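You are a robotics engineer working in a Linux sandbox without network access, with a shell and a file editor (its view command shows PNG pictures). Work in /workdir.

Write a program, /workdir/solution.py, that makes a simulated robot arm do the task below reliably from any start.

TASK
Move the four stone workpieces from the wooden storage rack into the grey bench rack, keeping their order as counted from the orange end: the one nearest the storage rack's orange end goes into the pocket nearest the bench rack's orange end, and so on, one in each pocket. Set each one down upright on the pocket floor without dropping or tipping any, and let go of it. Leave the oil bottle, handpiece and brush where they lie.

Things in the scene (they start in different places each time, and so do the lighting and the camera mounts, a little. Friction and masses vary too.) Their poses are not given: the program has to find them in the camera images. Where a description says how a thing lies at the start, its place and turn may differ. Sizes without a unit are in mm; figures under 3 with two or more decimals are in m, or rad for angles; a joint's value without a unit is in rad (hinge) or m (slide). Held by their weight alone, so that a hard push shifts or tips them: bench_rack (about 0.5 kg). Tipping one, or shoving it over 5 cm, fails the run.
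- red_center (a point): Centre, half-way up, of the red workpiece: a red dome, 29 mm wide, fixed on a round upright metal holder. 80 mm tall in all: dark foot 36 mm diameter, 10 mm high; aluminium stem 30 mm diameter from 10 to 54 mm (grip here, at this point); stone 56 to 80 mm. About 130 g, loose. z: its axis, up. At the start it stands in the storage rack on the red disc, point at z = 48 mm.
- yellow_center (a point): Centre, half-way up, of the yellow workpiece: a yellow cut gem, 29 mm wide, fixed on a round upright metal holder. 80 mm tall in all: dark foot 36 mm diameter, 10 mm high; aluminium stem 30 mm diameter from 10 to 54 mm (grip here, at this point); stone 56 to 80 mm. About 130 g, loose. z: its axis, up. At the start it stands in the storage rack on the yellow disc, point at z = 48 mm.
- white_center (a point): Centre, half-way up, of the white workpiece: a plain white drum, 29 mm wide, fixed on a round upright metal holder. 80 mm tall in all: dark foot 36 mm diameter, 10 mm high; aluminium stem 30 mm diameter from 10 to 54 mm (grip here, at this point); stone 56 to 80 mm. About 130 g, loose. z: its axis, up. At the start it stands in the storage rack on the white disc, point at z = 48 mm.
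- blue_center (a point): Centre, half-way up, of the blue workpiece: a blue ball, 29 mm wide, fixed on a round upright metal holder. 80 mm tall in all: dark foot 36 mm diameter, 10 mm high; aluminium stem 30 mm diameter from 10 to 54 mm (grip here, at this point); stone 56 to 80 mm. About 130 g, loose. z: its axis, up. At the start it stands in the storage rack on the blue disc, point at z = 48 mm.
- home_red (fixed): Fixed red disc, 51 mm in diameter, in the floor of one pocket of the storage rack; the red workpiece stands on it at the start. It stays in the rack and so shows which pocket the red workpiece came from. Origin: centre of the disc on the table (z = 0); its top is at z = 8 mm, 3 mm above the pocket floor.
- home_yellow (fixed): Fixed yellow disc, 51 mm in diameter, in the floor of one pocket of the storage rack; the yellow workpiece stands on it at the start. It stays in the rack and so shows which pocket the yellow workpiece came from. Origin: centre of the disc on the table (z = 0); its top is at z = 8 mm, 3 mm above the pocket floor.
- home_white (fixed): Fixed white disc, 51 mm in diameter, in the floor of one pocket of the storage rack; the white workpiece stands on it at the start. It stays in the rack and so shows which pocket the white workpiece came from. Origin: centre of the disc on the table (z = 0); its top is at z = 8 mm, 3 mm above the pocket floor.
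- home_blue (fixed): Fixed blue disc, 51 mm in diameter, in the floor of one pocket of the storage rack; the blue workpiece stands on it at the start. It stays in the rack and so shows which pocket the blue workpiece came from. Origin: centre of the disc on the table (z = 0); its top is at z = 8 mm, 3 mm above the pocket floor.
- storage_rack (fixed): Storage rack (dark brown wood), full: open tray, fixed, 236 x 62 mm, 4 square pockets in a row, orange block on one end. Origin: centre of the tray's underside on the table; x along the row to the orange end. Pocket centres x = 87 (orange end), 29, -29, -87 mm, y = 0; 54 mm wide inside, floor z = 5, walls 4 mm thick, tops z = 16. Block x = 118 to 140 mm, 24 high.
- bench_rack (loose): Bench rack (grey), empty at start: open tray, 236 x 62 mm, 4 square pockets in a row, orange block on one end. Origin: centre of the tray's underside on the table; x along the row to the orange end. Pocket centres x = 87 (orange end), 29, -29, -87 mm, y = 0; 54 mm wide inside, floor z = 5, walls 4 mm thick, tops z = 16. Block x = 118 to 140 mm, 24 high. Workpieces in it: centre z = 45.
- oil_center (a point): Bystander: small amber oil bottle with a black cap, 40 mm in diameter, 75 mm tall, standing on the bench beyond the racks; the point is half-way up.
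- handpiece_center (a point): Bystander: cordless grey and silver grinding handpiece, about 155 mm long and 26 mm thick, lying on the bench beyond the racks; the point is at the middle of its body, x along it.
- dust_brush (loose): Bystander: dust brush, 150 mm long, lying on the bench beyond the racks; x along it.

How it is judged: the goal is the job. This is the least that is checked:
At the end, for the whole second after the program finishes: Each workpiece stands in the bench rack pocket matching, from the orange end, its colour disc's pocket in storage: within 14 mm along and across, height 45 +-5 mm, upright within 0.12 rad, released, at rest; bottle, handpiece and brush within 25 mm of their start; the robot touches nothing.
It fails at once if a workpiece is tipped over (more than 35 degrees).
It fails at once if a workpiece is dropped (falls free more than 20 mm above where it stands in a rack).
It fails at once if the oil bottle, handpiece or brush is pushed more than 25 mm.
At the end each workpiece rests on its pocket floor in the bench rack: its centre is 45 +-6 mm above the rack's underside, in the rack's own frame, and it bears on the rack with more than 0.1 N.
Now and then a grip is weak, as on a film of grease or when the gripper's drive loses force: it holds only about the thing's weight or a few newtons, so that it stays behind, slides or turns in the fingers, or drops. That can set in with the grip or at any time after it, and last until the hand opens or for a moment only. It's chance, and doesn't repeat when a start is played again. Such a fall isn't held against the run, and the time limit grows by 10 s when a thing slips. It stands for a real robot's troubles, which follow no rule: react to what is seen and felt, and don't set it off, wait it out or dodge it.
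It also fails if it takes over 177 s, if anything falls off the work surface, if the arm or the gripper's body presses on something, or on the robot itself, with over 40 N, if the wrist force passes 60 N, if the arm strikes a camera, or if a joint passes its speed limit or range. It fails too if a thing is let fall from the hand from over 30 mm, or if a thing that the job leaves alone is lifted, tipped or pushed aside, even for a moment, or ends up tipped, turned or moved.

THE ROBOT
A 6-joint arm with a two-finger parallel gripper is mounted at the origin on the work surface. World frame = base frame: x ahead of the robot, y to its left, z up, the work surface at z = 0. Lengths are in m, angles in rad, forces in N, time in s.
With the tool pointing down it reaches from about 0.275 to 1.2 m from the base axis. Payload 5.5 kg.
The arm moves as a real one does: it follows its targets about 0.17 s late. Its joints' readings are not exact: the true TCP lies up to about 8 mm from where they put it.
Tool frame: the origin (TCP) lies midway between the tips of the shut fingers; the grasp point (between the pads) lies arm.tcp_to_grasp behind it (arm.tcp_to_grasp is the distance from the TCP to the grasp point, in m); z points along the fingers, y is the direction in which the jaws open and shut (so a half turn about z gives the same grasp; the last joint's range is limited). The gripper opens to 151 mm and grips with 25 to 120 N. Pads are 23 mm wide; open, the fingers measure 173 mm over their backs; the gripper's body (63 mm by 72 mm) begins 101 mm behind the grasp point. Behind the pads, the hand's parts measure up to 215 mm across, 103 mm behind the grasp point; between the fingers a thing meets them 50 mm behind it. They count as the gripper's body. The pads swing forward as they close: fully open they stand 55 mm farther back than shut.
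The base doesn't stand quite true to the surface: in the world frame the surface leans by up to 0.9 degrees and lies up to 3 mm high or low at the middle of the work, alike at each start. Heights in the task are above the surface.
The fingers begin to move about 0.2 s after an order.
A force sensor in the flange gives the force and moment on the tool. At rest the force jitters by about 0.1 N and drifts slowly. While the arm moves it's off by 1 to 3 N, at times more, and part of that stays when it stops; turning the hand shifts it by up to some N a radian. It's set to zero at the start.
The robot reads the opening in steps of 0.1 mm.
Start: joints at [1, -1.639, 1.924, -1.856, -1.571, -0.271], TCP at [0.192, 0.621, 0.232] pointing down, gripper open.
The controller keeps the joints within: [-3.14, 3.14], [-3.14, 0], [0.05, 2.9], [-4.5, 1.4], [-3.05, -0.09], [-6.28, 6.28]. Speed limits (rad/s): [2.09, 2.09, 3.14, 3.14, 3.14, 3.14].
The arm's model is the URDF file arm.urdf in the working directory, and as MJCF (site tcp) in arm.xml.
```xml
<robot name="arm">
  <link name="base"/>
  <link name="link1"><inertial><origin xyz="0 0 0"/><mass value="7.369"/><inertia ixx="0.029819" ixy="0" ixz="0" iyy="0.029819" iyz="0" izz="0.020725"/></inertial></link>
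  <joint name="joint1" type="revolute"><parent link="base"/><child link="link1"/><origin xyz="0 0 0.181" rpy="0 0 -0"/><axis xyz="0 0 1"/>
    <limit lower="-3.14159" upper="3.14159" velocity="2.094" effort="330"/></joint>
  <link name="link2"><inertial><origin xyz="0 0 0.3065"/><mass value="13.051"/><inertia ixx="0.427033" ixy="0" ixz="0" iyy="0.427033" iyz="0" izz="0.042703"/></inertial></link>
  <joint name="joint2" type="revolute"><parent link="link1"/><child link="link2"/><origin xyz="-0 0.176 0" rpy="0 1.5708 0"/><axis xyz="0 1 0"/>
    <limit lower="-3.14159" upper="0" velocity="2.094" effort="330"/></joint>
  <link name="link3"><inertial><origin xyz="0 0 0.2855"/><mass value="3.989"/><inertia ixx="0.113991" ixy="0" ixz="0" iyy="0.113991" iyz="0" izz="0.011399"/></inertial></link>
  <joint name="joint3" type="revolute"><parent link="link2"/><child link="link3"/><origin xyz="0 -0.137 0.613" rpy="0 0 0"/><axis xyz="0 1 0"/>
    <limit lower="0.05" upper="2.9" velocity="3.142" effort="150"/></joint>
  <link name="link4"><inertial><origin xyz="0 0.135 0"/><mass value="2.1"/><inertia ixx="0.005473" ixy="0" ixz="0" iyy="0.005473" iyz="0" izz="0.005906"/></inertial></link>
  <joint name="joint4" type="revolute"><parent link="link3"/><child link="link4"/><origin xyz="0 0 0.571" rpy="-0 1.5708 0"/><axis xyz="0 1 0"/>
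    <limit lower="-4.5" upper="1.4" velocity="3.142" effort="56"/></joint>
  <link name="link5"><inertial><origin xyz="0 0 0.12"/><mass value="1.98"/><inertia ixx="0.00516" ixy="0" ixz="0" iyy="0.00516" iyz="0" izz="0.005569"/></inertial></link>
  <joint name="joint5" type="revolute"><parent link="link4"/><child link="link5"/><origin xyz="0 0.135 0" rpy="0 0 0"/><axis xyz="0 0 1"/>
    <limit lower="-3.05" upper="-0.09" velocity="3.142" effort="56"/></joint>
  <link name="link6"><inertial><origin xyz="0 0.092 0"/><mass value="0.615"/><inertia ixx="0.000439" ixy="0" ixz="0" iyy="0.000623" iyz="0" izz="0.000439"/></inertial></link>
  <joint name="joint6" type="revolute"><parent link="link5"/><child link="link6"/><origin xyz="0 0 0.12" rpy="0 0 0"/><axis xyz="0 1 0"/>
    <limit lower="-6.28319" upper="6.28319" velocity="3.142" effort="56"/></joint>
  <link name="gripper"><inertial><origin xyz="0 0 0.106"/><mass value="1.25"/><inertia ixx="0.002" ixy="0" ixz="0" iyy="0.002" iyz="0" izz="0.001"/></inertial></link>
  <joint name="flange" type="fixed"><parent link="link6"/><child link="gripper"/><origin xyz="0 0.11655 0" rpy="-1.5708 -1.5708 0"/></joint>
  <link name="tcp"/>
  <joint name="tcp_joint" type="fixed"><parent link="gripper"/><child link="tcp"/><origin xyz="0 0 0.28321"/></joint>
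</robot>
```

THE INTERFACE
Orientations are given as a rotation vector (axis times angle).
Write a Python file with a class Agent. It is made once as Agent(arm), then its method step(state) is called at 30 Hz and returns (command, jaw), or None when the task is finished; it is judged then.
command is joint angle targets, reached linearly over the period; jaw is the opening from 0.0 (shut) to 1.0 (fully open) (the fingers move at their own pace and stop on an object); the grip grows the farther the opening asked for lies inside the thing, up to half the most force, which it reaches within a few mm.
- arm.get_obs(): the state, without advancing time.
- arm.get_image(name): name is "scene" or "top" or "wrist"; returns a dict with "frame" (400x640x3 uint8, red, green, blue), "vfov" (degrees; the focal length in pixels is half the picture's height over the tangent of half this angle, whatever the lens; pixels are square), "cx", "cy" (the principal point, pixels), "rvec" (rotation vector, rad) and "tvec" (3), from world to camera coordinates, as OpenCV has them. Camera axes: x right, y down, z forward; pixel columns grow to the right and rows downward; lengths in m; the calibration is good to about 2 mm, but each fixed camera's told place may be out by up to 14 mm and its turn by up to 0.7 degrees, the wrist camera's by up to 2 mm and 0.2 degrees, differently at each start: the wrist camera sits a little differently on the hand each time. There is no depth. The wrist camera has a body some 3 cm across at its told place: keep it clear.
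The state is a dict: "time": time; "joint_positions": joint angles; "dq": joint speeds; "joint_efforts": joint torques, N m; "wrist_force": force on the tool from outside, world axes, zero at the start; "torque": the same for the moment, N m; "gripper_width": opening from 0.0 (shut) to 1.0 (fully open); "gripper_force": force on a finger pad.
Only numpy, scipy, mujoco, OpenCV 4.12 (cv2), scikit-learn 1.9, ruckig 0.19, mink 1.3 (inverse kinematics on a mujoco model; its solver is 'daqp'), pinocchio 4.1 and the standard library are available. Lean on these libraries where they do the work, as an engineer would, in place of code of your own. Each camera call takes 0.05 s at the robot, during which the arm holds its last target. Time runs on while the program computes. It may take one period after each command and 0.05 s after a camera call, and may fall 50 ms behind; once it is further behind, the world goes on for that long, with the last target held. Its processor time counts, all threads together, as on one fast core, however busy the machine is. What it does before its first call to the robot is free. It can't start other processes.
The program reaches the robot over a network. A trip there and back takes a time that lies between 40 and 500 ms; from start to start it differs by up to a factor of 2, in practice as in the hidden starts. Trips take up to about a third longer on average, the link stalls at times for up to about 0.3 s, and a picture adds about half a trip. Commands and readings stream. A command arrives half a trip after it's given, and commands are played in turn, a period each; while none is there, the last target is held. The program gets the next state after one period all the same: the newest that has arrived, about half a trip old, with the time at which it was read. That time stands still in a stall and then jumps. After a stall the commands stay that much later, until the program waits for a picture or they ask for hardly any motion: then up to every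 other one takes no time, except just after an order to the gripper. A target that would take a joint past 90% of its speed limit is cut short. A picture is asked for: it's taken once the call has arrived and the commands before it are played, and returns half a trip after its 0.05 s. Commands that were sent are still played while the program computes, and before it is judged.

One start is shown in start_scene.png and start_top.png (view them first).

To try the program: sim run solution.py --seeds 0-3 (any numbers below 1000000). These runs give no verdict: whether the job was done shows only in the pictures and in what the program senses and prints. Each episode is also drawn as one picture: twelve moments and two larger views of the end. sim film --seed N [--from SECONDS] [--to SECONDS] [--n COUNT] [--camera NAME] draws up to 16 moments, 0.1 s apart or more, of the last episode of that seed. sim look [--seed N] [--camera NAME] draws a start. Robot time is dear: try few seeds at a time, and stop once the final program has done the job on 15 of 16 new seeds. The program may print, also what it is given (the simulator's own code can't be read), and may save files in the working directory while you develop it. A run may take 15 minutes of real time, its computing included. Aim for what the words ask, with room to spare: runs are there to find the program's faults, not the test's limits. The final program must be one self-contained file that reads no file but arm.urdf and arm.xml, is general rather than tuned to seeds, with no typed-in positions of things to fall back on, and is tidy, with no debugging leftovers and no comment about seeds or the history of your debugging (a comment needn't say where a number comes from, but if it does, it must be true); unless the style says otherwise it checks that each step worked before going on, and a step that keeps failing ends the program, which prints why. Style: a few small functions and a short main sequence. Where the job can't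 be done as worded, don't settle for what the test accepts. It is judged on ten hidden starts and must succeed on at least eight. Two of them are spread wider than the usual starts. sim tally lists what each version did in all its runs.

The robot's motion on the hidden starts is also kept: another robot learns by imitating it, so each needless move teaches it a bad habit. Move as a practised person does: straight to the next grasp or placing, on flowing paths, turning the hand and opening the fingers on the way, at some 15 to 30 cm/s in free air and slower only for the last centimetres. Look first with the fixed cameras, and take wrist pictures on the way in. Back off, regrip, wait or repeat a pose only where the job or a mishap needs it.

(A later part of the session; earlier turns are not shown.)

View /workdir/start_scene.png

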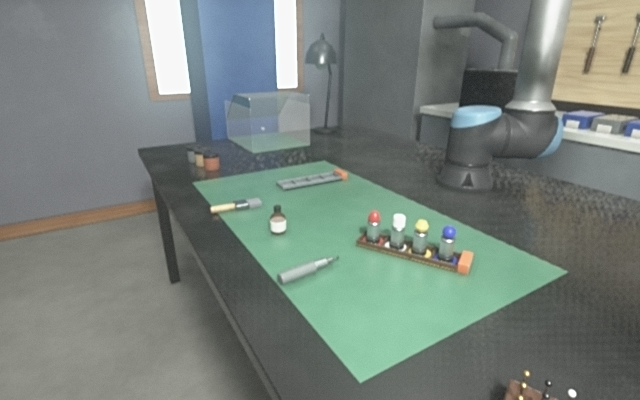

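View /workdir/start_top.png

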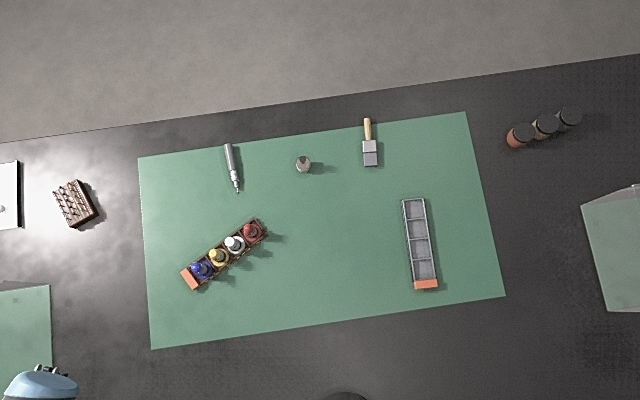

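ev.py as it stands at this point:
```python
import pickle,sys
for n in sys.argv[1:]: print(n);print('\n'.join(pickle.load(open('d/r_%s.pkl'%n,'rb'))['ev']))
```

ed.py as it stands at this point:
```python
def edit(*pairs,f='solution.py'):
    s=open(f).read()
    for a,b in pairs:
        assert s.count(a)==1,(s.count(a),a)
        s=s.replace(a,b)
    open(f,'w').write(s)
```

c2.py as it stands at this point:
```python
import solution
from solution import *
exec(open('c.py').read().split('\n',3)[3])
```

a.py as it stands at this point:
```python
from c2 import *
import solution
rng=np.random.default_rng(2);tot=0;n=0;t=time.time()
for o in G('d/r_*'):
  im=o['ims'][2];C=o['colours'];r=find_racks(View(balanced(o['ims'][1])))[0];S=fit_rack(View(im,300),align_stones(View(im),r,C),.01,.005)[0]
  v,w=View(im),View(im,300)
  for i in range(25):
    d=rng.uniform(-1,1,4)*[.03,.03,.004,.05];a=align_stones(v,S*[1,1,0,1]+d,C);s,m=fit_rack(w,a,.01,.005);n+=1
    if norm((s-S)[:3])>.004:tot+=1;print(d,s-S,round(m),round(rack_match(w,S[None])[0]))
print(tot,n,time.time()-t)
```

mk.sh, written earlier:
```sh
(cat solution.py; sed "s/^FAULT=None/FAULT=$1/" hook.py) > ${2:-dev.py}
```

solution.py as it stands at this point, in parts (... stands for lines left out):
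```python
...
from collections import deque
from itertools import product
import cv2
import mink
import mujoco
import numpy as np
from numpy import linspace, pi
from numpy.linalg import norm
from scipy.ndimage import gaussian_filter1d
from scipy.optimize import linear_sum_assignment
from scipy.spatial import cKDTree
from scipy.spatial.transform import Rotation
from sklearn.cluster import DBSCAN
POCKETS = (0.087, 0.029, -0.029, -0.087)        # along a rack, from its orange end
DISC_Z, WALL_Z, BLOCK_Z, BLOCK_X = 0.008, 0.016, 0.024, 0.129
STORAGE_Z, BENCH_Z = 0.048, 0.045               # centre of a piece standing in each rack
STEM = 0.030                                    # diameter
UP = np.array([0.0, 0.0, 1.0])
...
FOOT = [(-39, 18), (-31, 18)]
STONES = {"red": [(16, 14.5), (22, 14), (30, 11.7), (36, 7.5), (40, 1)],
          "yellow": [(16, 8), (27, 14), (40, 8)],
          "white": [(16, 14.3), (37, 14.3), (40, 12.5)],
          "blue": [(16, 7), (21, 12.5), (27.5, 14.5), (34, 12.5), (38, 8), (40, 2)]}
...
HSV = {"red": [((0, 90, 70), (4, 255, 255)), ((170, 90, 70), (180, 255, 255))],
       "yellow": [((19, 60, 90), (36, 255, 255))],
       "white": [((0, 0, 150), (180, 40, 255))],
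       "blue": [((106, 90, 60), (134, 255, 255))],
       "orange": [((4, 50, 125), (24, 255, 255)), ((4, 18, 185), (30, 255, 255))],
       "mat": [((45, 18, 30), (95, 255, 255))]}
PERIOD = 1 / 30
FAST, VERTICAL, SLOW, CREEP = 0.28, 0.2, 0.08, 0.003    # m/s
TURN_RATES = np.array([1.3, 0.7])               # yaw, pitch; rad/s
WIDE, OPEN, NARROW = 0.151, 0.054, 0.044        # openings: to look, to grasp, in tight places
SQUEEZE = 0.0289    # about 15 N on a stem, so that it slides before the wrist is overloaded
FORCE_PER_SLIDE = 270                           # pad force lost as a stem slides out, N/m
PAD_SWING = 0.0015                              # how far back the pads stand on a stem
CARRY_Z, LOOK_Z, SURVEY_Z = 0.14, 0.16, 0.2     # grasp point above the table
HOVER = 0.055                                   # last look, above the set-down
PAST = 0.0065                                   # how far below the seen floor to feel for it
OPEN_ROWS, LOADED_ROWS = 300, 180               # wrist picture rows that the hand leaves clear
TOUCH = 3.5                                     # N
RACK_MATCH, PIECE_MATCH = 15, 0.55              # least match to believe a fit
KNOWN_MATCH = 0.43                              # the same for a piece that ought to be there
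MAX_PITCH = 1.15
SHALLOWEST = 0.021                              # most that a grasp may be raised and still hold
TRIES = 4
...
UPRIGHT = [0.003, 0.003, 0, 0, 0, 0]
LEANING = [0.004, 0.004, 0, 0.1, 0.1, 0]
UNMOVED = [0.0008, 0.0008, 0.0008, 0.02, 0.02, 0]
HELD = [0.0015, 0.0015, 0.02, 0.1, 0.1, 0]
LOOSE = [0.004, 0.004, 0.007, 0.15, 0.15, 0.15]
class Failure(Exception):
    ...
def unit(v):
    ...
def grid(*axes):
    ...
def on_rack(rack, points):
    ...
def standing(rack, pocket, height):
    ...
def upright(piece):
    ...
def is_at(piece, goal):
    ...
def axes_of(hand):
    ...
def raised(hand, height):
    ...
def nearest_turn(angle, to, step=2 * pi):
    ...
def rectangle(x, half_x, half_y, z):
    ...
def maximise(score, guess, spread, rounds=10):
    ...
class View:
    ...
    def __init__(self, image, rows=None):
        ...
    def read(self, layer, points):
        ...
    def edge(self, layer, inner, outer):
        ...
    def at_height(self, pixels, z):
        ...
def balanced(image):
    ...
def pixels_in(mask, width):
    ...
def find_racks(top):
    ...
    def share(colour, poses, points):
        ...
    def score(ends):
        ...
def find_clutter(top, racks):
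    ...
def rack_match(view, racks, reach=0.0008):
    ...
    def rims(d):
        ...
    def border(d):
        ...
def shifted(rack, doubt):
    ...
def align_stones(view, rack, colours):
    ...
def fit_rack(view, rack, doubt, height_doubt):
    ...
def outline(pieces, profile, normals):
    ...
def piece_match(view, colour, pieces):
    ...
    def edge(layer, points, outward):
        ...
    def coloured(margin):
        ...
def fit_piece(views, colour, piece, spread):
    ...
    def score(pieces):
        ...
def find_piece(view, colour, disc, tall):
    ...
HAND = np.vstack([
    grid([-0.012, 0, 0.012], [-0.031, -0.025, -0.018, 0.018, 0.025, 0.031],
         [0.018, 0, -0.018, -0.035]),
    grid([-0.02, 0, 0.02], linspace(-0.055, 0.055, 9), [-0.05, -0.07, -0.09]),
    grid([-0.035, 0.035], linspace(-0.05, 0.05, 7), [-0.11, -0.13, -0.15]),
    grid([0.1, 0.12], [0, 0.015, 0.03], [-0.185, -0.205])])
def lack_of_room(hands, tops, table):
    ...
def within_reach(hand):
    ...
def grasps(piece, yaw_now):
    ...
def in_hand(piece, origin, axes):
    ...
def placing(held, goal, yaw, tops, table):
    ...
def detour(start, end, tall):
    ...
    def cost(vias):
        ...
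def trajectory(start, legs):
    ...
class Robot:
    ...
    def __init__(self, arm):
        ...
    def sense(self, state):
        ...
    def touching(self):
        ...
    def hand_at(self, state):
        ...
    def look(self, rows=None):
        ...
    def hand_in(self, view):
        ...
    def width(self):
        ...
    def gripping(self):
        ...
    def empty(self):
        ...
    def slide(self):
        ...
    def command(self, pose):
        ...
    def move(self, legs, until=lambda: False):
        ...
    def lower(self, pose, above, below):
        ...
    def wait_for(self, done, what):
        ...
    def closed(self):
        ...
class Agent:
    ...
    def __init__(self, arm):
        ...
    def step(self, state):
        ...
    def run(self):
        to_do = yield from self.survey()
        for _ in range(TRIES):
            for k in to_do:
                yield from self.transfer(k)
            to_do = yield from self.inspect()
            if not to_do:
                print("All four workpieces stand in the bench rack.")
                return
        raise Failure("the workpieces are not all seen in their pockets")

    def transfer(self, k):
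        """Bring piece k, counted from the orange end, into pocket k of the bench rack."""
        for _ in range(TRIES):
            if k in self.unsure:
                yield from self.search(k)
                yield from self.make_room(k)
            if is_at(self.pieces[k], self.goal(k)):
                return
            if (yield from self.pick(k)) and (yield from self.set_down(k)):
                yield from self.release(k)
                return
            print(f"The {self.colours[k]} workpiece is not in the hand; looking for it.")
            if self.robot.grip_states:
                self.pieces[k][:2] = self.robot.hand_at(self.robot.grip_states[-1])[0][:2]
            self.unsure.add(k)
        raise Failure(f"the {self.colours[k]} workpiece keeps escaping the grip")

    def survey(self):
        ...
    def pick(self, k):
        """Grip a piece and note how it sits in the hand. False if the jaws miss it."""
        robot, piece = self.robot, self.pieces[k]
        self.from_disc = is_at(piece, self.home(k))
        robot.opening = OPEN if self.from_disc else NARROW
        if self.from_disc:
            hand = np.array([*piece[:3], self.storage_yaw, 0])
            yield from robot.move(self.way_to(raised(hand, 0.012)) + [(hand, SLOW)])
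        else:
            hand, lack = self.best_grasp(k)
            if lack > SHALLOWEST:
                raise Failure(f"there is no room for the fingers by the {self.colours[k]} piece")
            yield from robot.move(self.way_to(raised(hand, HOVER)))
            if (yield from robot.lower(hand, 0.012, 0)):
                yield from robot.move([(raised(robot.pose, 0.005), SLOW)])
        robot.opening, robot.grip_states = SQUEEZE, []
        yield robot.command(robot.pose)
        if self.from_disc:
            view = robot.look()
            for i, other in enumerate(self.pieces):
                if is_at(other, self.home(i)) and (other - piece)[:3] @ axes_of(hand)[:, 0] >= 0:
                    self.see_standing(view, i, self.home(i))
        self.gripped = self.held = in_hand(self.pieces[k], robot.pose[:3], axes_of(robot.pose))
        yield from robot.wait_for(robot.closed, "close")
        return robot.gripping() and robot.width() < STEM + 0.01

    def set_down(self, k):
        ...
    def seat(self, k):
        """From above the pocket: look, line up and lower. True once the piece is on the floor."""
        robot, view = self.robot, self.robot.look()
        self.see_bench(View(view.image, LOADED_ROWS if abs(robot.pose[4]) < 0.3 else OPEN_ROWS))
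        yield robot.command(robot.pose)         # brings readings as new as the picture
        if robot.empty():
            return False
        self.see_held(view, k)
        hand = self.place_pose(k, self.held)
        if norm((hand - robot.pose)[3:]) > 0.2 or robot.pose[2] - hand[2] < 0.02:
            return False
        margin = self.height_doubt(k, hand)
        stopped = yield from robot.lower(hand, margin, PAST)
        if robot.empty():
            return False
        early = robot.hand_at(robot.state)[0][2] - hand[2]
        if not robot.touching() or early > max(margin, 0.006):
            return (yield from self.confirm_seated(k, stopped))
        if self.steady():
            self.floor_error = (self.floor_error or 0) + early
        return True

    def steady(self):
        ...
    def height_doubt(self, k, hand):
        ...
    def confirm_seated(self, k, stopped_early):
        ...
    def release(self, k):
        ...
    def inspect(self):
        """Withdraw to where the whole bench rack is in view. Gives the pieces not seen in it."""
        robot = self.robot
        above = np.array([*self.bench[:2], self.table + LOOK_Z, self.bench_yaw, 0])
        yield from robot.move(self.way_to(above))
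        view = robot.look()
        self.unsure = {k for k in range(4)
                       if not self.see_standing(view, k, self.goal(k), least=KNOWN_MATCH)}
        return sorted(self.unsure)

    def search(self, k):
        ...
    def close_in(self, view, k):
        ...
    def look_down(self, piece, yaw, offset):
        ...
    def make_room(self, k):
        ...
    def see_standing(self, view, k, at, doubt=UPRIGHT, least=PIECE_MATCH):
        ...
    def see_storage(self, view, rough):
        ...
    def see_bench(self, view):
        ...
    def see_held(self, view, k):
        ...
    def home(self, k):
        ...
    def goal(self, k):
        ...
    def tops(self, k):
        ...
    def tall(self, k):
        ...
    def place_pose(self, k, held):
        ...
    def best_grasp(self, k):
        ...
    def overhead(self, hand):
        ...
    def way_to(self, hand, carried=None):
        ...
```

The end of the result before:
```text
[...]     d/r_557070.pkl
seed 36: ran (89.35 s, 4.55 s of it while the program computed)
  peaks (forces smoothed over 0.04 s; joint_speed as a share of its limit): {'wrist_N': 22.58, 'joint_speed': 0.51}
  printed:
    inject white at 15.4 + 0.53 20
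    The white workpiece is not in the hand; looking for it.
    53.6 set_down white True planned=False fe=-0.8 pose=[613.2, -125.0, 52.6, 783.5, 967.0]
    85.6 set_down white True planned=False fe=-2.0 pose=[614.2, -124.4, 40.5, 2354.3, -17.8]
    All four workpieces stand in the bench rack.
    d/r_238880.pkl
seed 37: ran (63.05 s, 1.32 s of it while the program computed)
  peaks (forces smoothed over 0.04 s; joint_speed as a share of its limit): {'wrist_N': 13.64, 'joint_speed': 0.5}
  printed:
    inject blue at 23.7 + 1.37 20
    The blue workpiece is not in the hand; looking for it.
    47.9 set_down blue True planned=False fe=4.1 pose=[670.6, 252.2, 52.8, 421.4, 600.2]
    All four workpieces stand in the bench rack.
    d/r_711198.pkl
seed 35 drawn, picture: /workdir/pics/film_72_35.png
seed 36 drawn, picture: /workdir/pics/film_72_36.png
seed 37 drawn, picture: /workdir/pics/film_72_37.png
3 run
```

```bash
cd /workdir; python ev.py 238880 | awk '$1>45'; python - <<'E'
import pickle,subprocess
n=len(pickle.load(open('/workdir/d/r_238880.pkl','rb'))['ims']);subprocess.run(['python','im.py','238880:'+','.join(map(str,range(n-16,n)))])
E
```

View /workdir/m.png

```text
238880
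51.7 im15 fit_rack ([-4.4, -4.2, -0.0, -23.4], 59)
52.2 im15 fit_piece ('white', 'M', [0.3, -0.2, 0.5, -6.5, 15.6, -0.1], 0.71)
52.2 im15 fit_piece ('white', 'H', [0.7, -0.7, -3.4, -137.4, -117.8, -17.1], 0.76)
52.2 im15 fit_piece ('white', 'H', [0.7, -0.7, -3.4, -137.4, -117.8, -17.1], 0.76)
53.6 set_down white True planned=False fe=-0.8 pose=[613.2, -125.0, 52.6, 783.5, 967.0]
56.6 im16 fit_piece ('yellow', 'U', [0.0, 0.0, 0.0, 0.0, 0.0, -0.0], 0.1)
56.6 im16 fit_piece ('yellow', 'L', [3.2, 3.6, 0.0, -31.0, -16.3, -0.6], 0.78)
58.8 im17 fit_piece ('blue', 'U', [-1.3, -3.4, 0.0, 0.0, 0.0, -0.0], 0.75)
60.4 im18 fit_piece ('blue', 'U', [-0.6, -3.4, 0.0, 0.0, 0.0, -0.0], 0.83)
63.0 im19 fit_rack ([4.5, 7.5, 0.0, 41.8], 22)
63.5 im19 fit_piece ('blue', 'M', [0.9, 0.4, -0.0, 2.5, 5.8, -0.0], 0.85)
65.8 set_down blue True planned=True fe=-2.0 pose=[528.5, -44.9, 44.8, 2354.3, 0.0]
67.7 im20 fit_piece ('blue', 'U', [-1.0, 1.3, -0.0, 0.0, 0.0, -0.0], 0.63)
67.7 im20 fit_piece ('yellow', 'U', [4.0, 4.4, -0.0, 0.0, 0.0, -0.0], 0.75)
67.7 im20 fit_piece ('white', 'U', [10.3, 7.8, -0.0, 0.0, 0.0, -0.0], 0.76)
67.7 im20 fit_piece ('red', 'U', [5.6, 5.0, -0.0, 0.0, 0.0, -0.0], 0.49)
68.8 im21 fit_piece ('white', 'U', [0.0, 0.0, 0.0, 0.0, 0.0, -0.0], 0.1)
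68.8 im21 fit_piece ('white', 'L', [10.0, 7.7, 0.0, -26.6, -24.4, -0.7], 0.82)
68.8 im21 find_piece ('white', [620.4, -120.9, 44.7, -24.5, -29.6, 999.3], 0.86)
70.2 im22 find_piece ('white', [620.6, -122.0, 38.8, 0.9, 38.0, 999.3], 0.84)
70.2 im22 fit_piece ('white', 'L', [0.1, -0.0, -0.0, 0.4, 0.3, -0.0], 0.84)
71.8 im23 find_piece ('white', [620.0, -122.3, 38.5, -19.2, -41.0, 999.0], 0.88)
71.8 im23 fit_piece ('white', 'L', [0.1, 0.2, 1.9, 5.1, 52.1, 0.9], 0.82)
80.0 im24 fit_rack ([3.9, 3.4, 0.0, 19.2], 46)
80.5 im24 fit_piece ('white', 'M', [1.4, -0.8, -0.2, -15.3, 17.0, -0.3], 0.75)
80.5 im24 fit_piece ('white', 'H', [0.4, 1.8, 8.4, 11.5, 35.9, -0.7], 0.79)
80.5 im24 fit_piece ('white', 'H', [0.4, 1.8, 8.4, 11.5, 35.9, -0.7], 0.79)
85.6 set_down white True planned=False fe=-2.0 pose=[614.2, -124.4, 40.5, 2354.3, -17.8]
87.4 im25 fit_piece ('blue', 'U', [-3.6, -0.9, -0.0, 0.0, 0.0, -0.0], 0.57)
87.4 im25 fit_piece ('yellow', 'U', [0.2, 1.5, -0.0, 0.0, 0.0, -0.0], 0.76)
87.4 im25 fit_piece ('white', 'U', [0.5, 2.2, -0.0, 0.0, 0.0, -0.0], 0.82)
87.4 im25 fit_piece ('red', 'U', [1.7, 0.7, -0.0, 0.0, 0.0, -0.0], 0.58)
```

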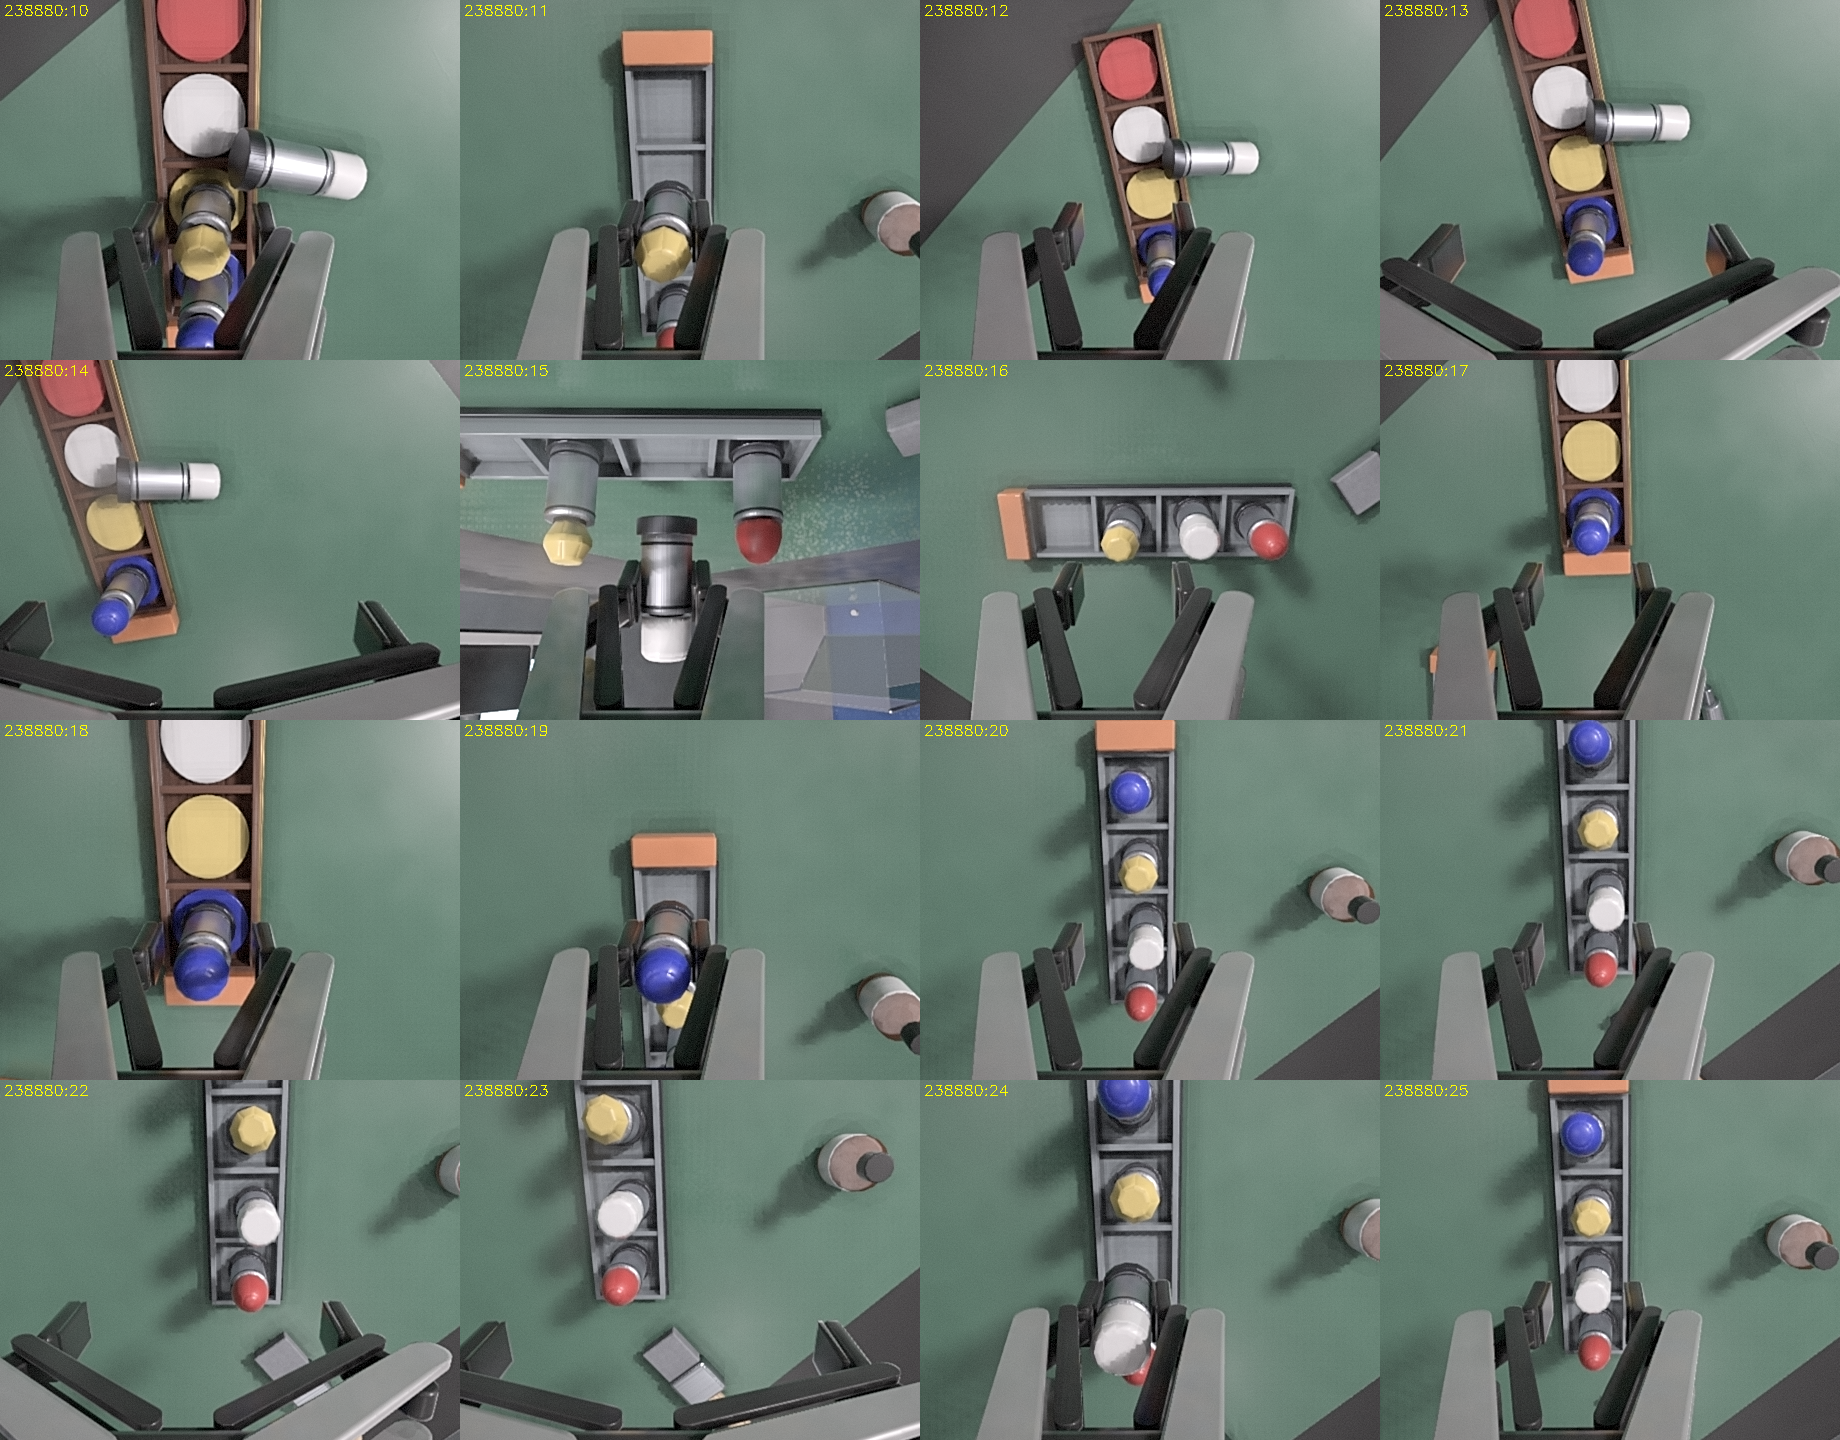

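```bash
cd /workdir; python - <<'E'
from ed import edit
edit(('''        self.see_bench(View(view.image, LOADED_ROWS if abs(robot.pose[4]) < 0.3 else OPEN_ROWS))
''','''        if abs(robot.pose[4]) < 0.3:
            self.see_bench(View(view.image, LOADED_ROWS))
        elif not self.bench_match:              # a slanting view is only better than none
            self.see_bench(View(view.image, OPEN_ROWS))
'''),
('''        view = robot.look()
        self.unsure = {k''','''        view = robot.look()
        self.see_bench(View(view.image, OPEN_ROWS))
        self.unsure = {k'''))
E
md5sum solution.py; sim run solution.py --seeds 200-207 | grep -v drawn; sim run solution.py --seeds 208-215 | grep -v drawn; python -c "
import cv2,glob,numpy as np
T=[]
for s in range(200,216):
    g=cv2.imread(glob.glob(f'pics/film_*_{s}.png')[0])[675:];a=np.hstack([g[:,200:370],g[:,720:1090]]).copy();cv2.putText(a,str(s),(175,20),0,.7,(0,255,255),2);T.append(a[:400])
cv2.imwrite('m.png',np.vstack([np.hstack(T[k:k+4]) for k in range(0,16,4)]))"
```

View /workdir/m.png

```text
340ccd970c0d4bd01f7d9b4e0afef390  solution.py
seed 200: ran (49.14 s, 0.34 s of it while the program computed)
  peaks (forces smoothed over 0.04 s; joint_speed as a share of its limit): {'wrist_N': 17.91, 'joint_speed': 0.41}
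  printed:
    All four workpieces stand in the bench rack.
seed 201: ran (42.8 s, 0.31 s of it while the program computed)
  peaks (forces smoothed over 0.04 s; joint_speed as a share of its limit): {'wrist_N': 14.26, 'joint_speed': 0.31}
  printed:
    All four workpieces stand in the bench rack.
seed 202: ran (42.33 s, 0.32 s of it while the program computed)
  peaks (forces smoothed over 0.04 s; joint_speed as a share of its limit): {'wrist_N': 14.17, 'joint_speed': 0.42}
  printed:
    All four workpieces stand in the bench rack.
seed 203: ran (53.16 s, 0.68 s of it while the program computed)
  peaks (forces smoothed over 0.04 s; joint_speed as a share of its limit): {'wrist_N': 19.66, 'joint_speed': 0.49}
  printed:
    Stopped: the workpieces are not all seen in their pockets.
seed 204: ran (46.55 s, 0.29 s of it while the program computed)
  peaks (forces smoothed over 0.04 s; joint_speed as a share of its limit): {'wrist_N': 19.5, 'joint_speed': 0.37}
  printed:
    All four workpieces stand in the bench rack.
seed 205: ran (44.53 s, 0.3 s of it while the program computed)
  peaks (forces smoothed over 0.04 s; joint_speed as a share of its limit): {'wrist_N': 21.42, 'joint_speed': 0.33}
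  printed:
    All four workpieces stand in the bench rack.
seed 206: ran (42.88 s, 0.38 s of it while the program computed)
  peaks (forces smoothed over 0.04 s; joint_speed as a share of its limit): {'wrist_N': 12.95, 'joint_speed': 0.27}
  printed:
    All four workpieces stand in the bench rack.
seed 207: ran (44.62 s, 0.34 s of it while the program computed)
  peaks (forces smoothed over 0.04 s; joint_speed as a share of its limit): {'wrist_N': 14.28, 'joint_speed': 0.5}
  printed:
    All four workpieces stand in the bench rack.
8 run
seed 208: ran (43.07 s, 0.33 s of it while the program computed)
  peaks (forces smoothed over 0.04 s; joint_speed as a share of its limit): {'wrist_N': 28.15, 'joint_speed': 0.27}
  printed:
    All four workpieces stand in the bench rack.
seed 209: ran (44.36 s, 0.28 s of it while the program computed)
  peaks (forces smoothed over 0.04 s; joint_speed as a share of its limit): {'wrist_N': 19.88, 'joint_speed': 0.32}
  printed:
    All four workpieces stand in the bench rack.
seed 210: ran (43.83 s, 0.37 s of it while the program computed)
  peaks (forces smoothed over 0.04 s; joint_speed as a share of its limit): {'wrist_N': 16.05, 'joint_speed': 0.45}
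  printed:
    All four workpieces stand in the bench rack.
seed 211: ran (41.58 s, 0.28 s of it while the program computed)
  peaks (forces smoothed over 0.04 s; joint_speed as a share of its limit): {'wrist_N': 16.29, 'joint_speed': 0.27}
  printed:
    All four workpieces stand in the bench rack.
seed 212: ran (40.33 s, 0.34 s of it while the program computed)
  peaks (forces smoothed over 0.04 s; joint_speed as a share of its limit): {'wrist_N': 15.23, 'joint_speed': 0.51}
  printed:
    All four workpieces stand in the bench rack.
seed 213: ran (42.57 s, 0.33 s of it while the program computed)
  peaks (forces smoothed over 0.04 s; joint_speed as a share of its limit): {'wrist_N': 16.11, 'joint_speed': 0.38}
  printed:
    All four workpieces stand in the bench rack.
seed 214: ran (44.15 s, 0.34 s of it while the program computed)
  peaks (forces smoothed over 0.04 s; joint_speed as a share of its limit): {'wrist_N': 14.45, 'joint_speed': 0.37}
  printed:
    All four workpieces stand in the bench rack.
seed 215: ran (44.75 s, 0.33 s of it while the program computed)
  peaks (forces smoothed over 0.04 s; joint_speed as a share of its limit): {'wrist_N': 18.99, 'joint_speed': 0.44}
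  printed:
    All four workpieces stand in the bench rack.
8 run
```

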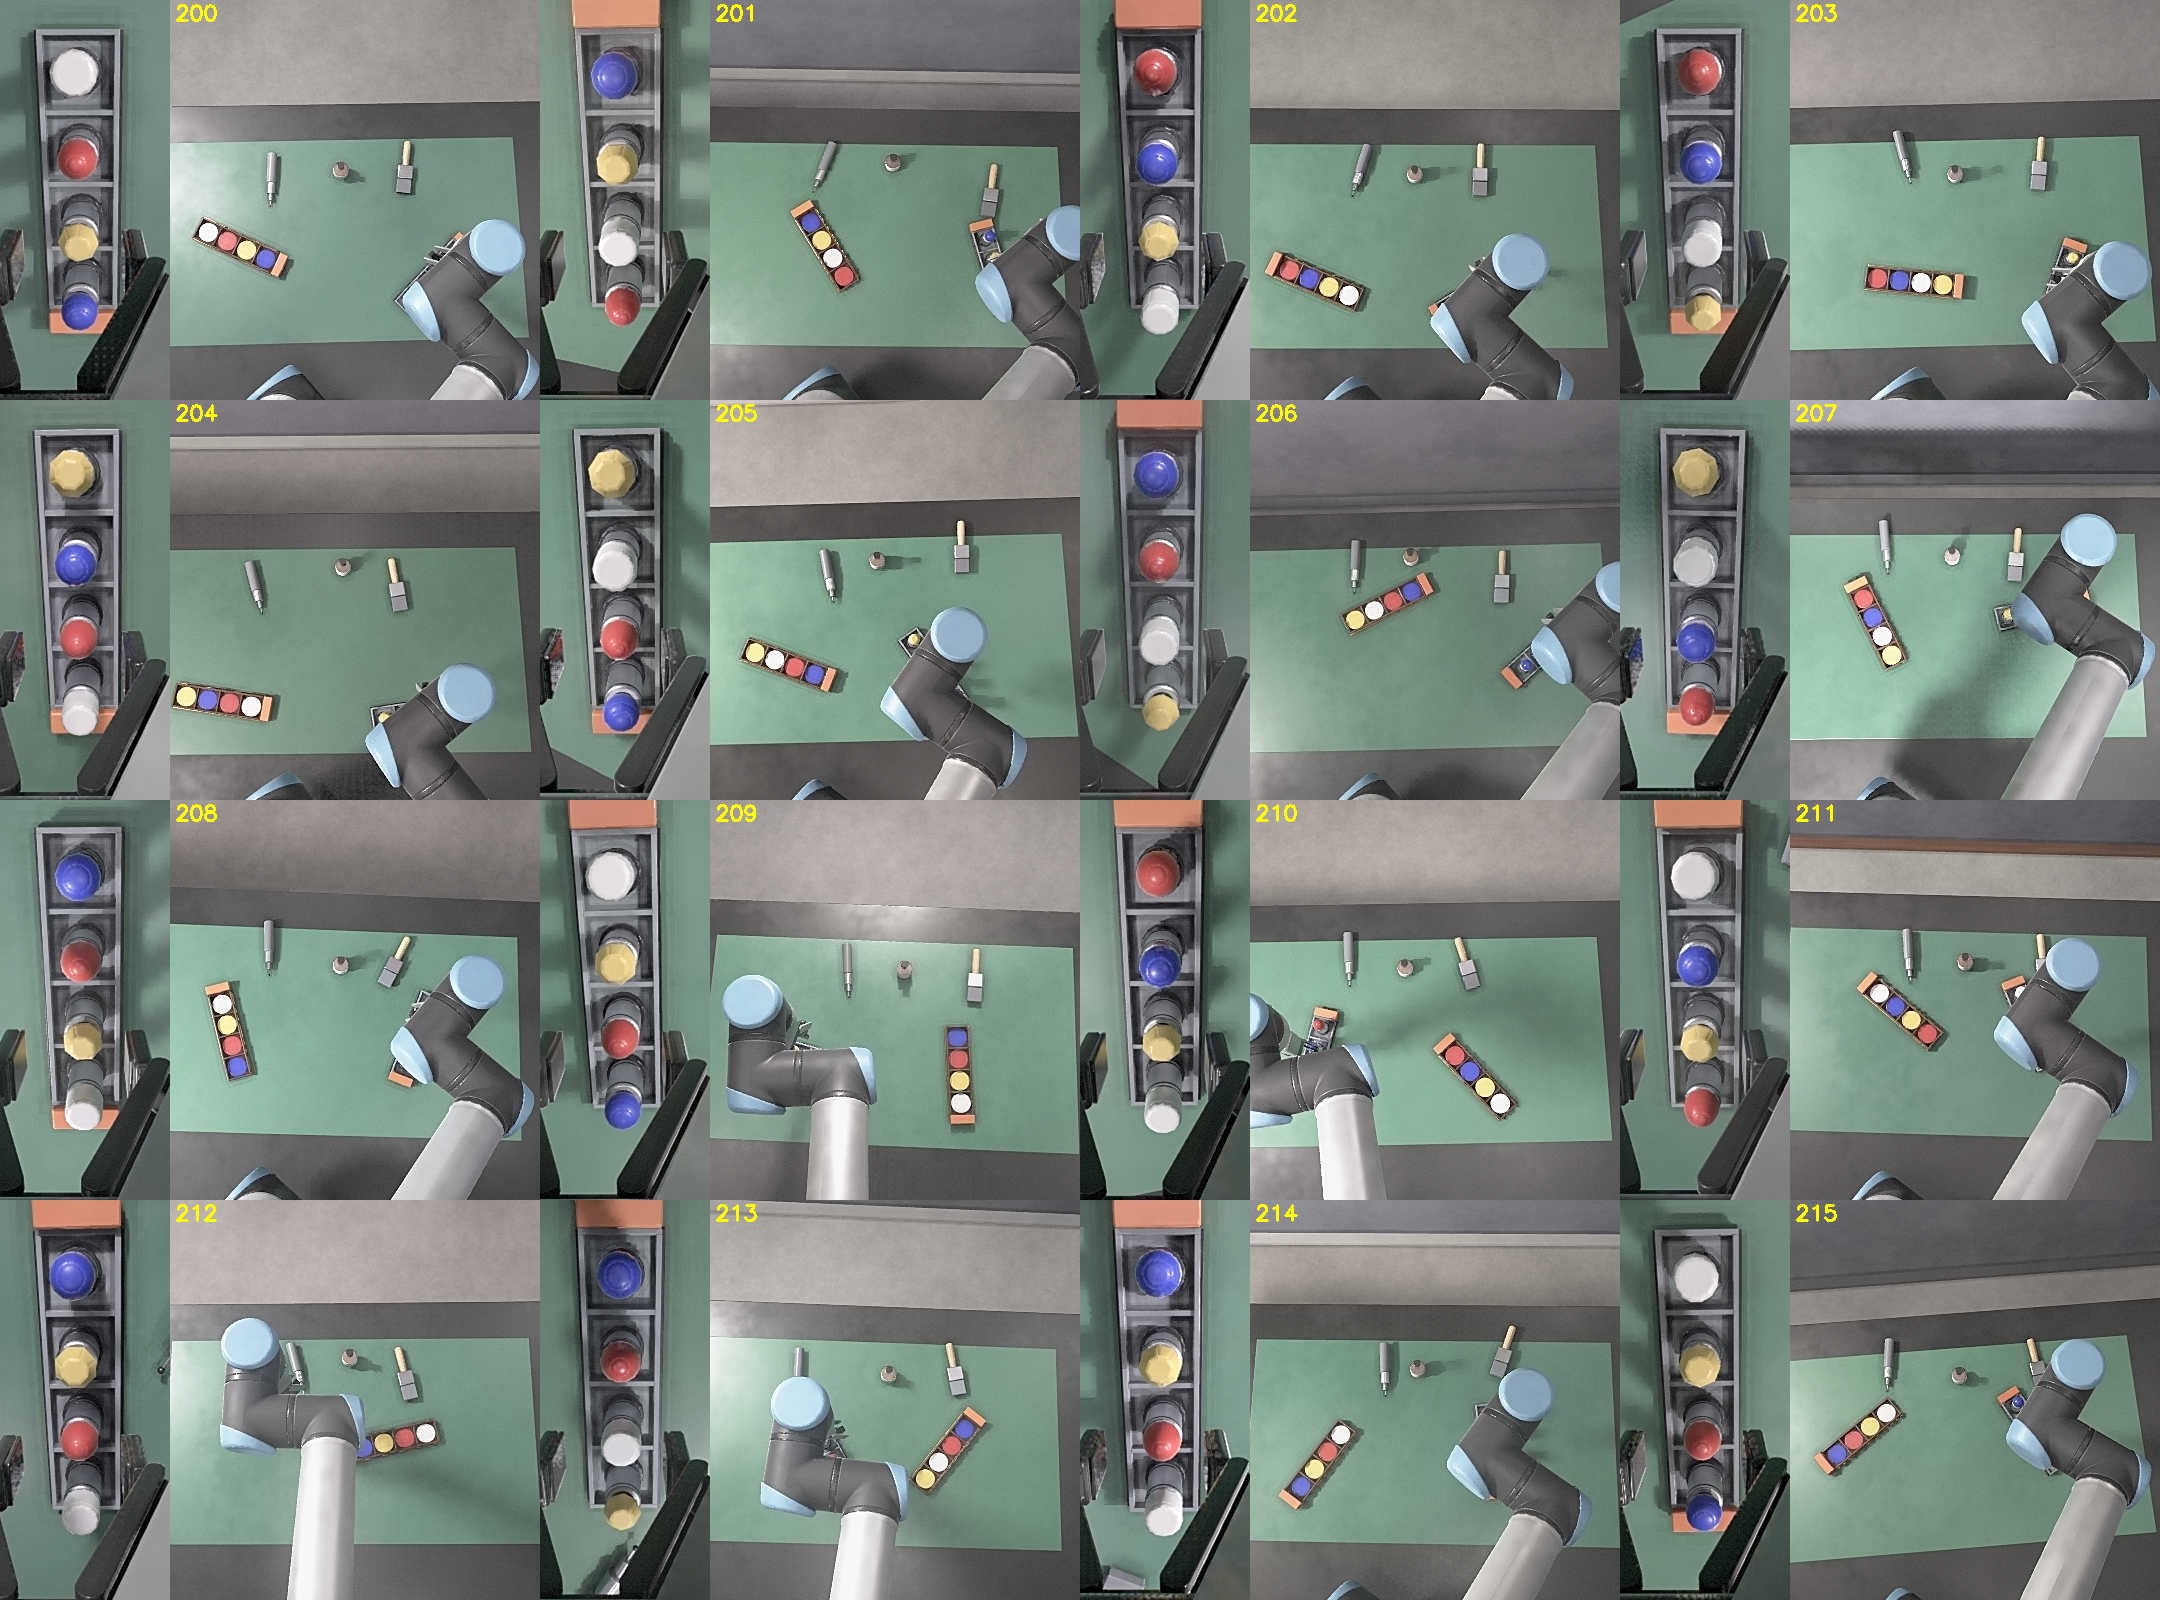

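```bash
cd /workdir; cp solution.py d/solution_16.py; sh mk.sh None; sim run dev.py --seeds 203 | tee o.txt | grep -v drawn; python ev.py $(sed -n 's/.*d\/r_\(.*\).pkl/\1/p' o.txt) | tail -8; cat > a.py <<'E'
from c2 import *
pos=[];neg=[]
for o in G('d/r_*'):
    e=o['ev'][-4:]
    if not all("'U'" in x and x.split()[1]==e[0].split()[1] for x in e) or len(o['ims'])<11: continue
    v=View(o['ims'][-1])
    for k in range(4):
        g=standing(o['bench'],k,BENCH_Z);pos.append((round(float(fit_piece([v],o['colours'][k],g,UPRIGHT)[1]),2),o['colours'][k],k))
for S,B,ims,log in G('d/p1*'):
    for tag,im,pose,st in ims:
        if tag=='B1':
            b=fit_rack(View(im,180),B,.028,.005)[0]
            neg+=[(round(float(fit_piece([View(im)],c,standing(b,k,BENCH_Z),UPRIGHT)[1]),2),c) for c in STONES for k in range(4)]
print(len(pos),sorted(pos)[:8]);print(sorted(neg)[-8:])
E
python a.py
```

```text
seed 203: ran (53.19 s, 0.68 s of it while the program computed)
  peaks (forces smoothed over 0.04 s; joint_speed as a share of its limit): {'wrist_N': 21.46, 'joint_speed': 0.49}
  printed:
    Stopped: the workpieces are not all seen in their pockets.
    d/r_849929.pkl
1 run
48.3 im15 fit_piece ('red', 'U', [-1.2, 3.4, 0.0, 0.0, 0.0, -0.0], 0.5)
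49.7 im16 fit_piece ('yellow', 'U', [0.0, 0.0, 0.0, 0.0, 0.0, -0.0], 0.1)
49.7 im16 fit_piece ('yellow', 'L', [1.7, -0.2, -0.0, -3.2, 69.6, -2.4], 0.62)
51.0 im17 fit_rack ([0.2, -0.0, 0.0, 0.7], 76)
51.0 im17 fit_piece ('yellow', 'U', [1.6, 2.2, 0.0, 0.0, 0.0, -0.0], 0.38)
51.0 im17 fit_piece ('white', 'U', [1.0, 2.5, 0.0, 0.0, 0.0, -0.0], 0.75)
51.0 im17 fit_piece ('blue', 'U', [-0.2, 1.9, 0.0, 0.0, 0.0, -0.0], 0.66)
51.0 im17 fit_piece ('red', 'U', [-1.4, 2.5, 0.0, 0.0, 0.0, -0.0], 0.53)
96 [(0.38, 'yellow', 0), (0.46, 'red', 0), (0.48, 'red', 0), (0.51, 'blue', 0), (0.51, 'red', 3), (0.53, 'red', 3), (0.53, 'white', 0), (0.56, 'blue', 0)]
[(0.14, 'white'), (0.15, 'white'), (0.22, 'white'), (0.24, 'white'), (0.24, 'white'), (0.34, 'white'), (0.36, 'white'), (0.38, 'white')]
```

```bash
cd /workdir; python - <<'E'
from ed import edit
edit(('''            for k in to_do:
                yield from self.transfer(k)
            to_do = yield from self.inspect()
''','''            moved = False
            for k in to_do:
                moved |= yield from self.transfer(k)
            to_do = (yield from self.inspect()) if moved else []
'''),
('"""Bring piece k, counted from the orange end, into pocket k of the bench rack."""','"""Bring piece k into pocket k of the bench rack. False if it is found there already."""'),
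('''self.goal(k)):
                return
''','''self.goal(k)):
                return False
'''),
('''self.release(k)
                return
''','''self.release(k)
                return True
'''),
('''        self.unsure = {k for k in range(4)
                       if not self.see_standing(view, k, self.goal(k), least=KNOWN_MATCH)}''','''        # Only the white stone can be mistaken for an empty grey pocket.
        least = [KNOWN_MATCH if colour == "white" else 0.3 for colour in self.colours]
        self.unsure = {k for k in range(4)
                       if not self.see_standing(view, k, self.goal(k), least=least[k])}'''))
E
awk 'length>100' solution.py; grep -n -i -E "seed|pickle|open\(" solution.py; sim run solution.py --seeds 203 | grep -v drawn; sim run solution.py --seeds 216-217 | grep -v drawn; sim tally | tail -8; wc -l solution.py
mkdir -p dev_files; for f in *.py mk.sh o.txt d; do [ $f = solution.py ] || mv $f dev_files/; done
python -c "
import cv2,glob,os,numpy as np
T=[]
for s in (203,216,217):
    g=cv2.imread(max(glob.glob(f'pics/film_*_{s}.png'),key=os.path.getmtime))[675:];T.append(np.hstack([g[:,200:370],g[:,700:1110]]))
cv2.imwrite('m.png',np.hstack(T))"
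```

View /workdir/m.png

```text
seed 203: ran (44.88 s, 0.31 s of it while the program computed)
  peaks (forces smoothed over 0.04 s; joint_speed as a share of its limit): {'wrist_N': 21.02, 'joint_speed': 0.49}
  printed:
    All four workpieces stand in the bench rack.
1 run
seed 216: ran (39.57 s, 0.28 s of it while the program computed)
  peaks (forces smoothed over 0.04 s; joint_speed as a share of its limit): {'wrist_N': 12.94, 'joint_speed': 0.28}
  printed:
    All four workpieces stand in the bench rack.
seed 217: ran (44.15 s, 0.23 s of it while the program computed)
  peaks (forces smoothed over 0.04 s; joint_speed as a share of its limit): {'wrist_N': 31.15, 'joint_speed': 0.32}
  printed:
    All four workpieces stand in the bench rack.
2 run
version 17, solution.py: 16 runs, on seeds 100-115; peak wrist force 61 N, highest fall 0 mm, largest shift of a thing to be left alone 0 mm
version 18, dev.py: 1 runs, on seeds 111; peak wrist force 17 N, highest fall 0 mm, largest shift of a thing to be left alone 0 mm
version 19, inject.py: 1 runs, on seeds 111; peak wrist force 12 N, highest fall 25 mm, largest shift of a thing to be left alone 0 mm
version 20, inject.py: 1 runs, on seeds 34; peak wrist force 33 N, highest fall 36 mm, largest shift of a thing to be left alone 0 mm
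version 21, inject.py: 3 runs, on seeds 35-37; peak wrist force 23 N, highest fall 68 mm, largest shift of a thing to be left alone 0 mm
version 22, solution.py: 16 runs, on seeds 200-215; peak wrist force 28 N, highest fall 0 mm, largest shift of a thing to be left alone 0 mm
version 23, dev.py: 1 runs, on seeds 203; peak wrist force 22 N, highest fall 0 mm, largest shift of a thing to be left alone 0 mm
version 24, solution.py as it stands: 3 runs, on seeds 203,216-217; peak wrist force 31 N, highest fall 0 mm, largest shift of a thing to be left alone 0 mm
868 solution.py
```

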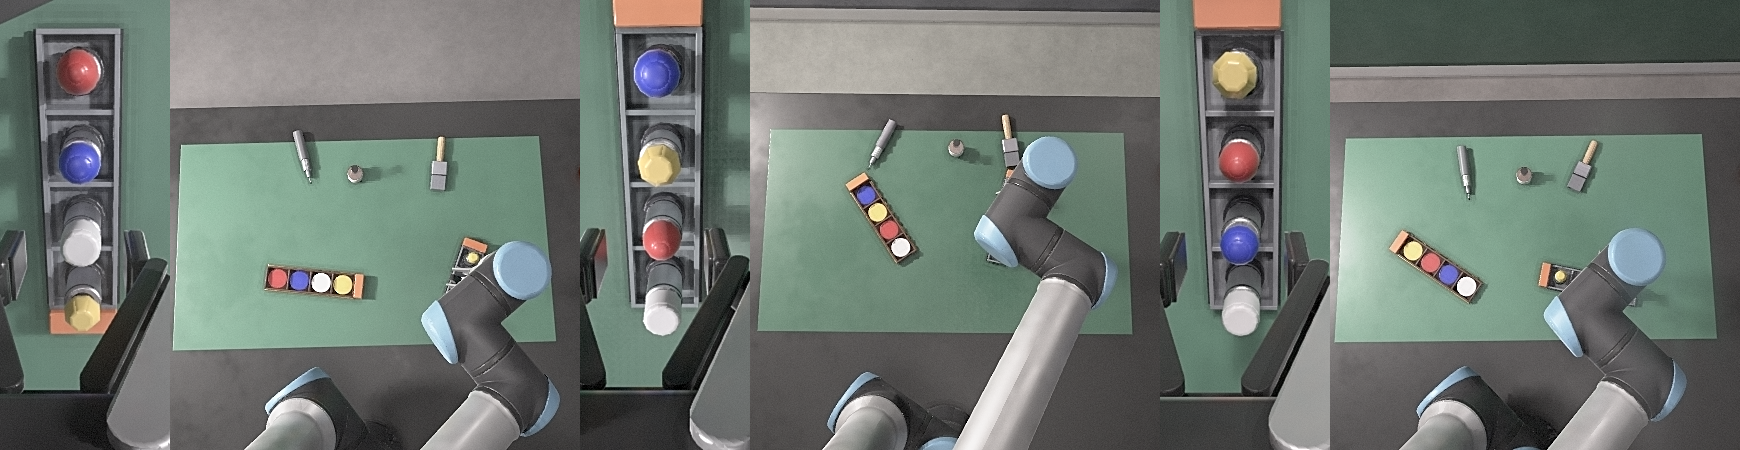

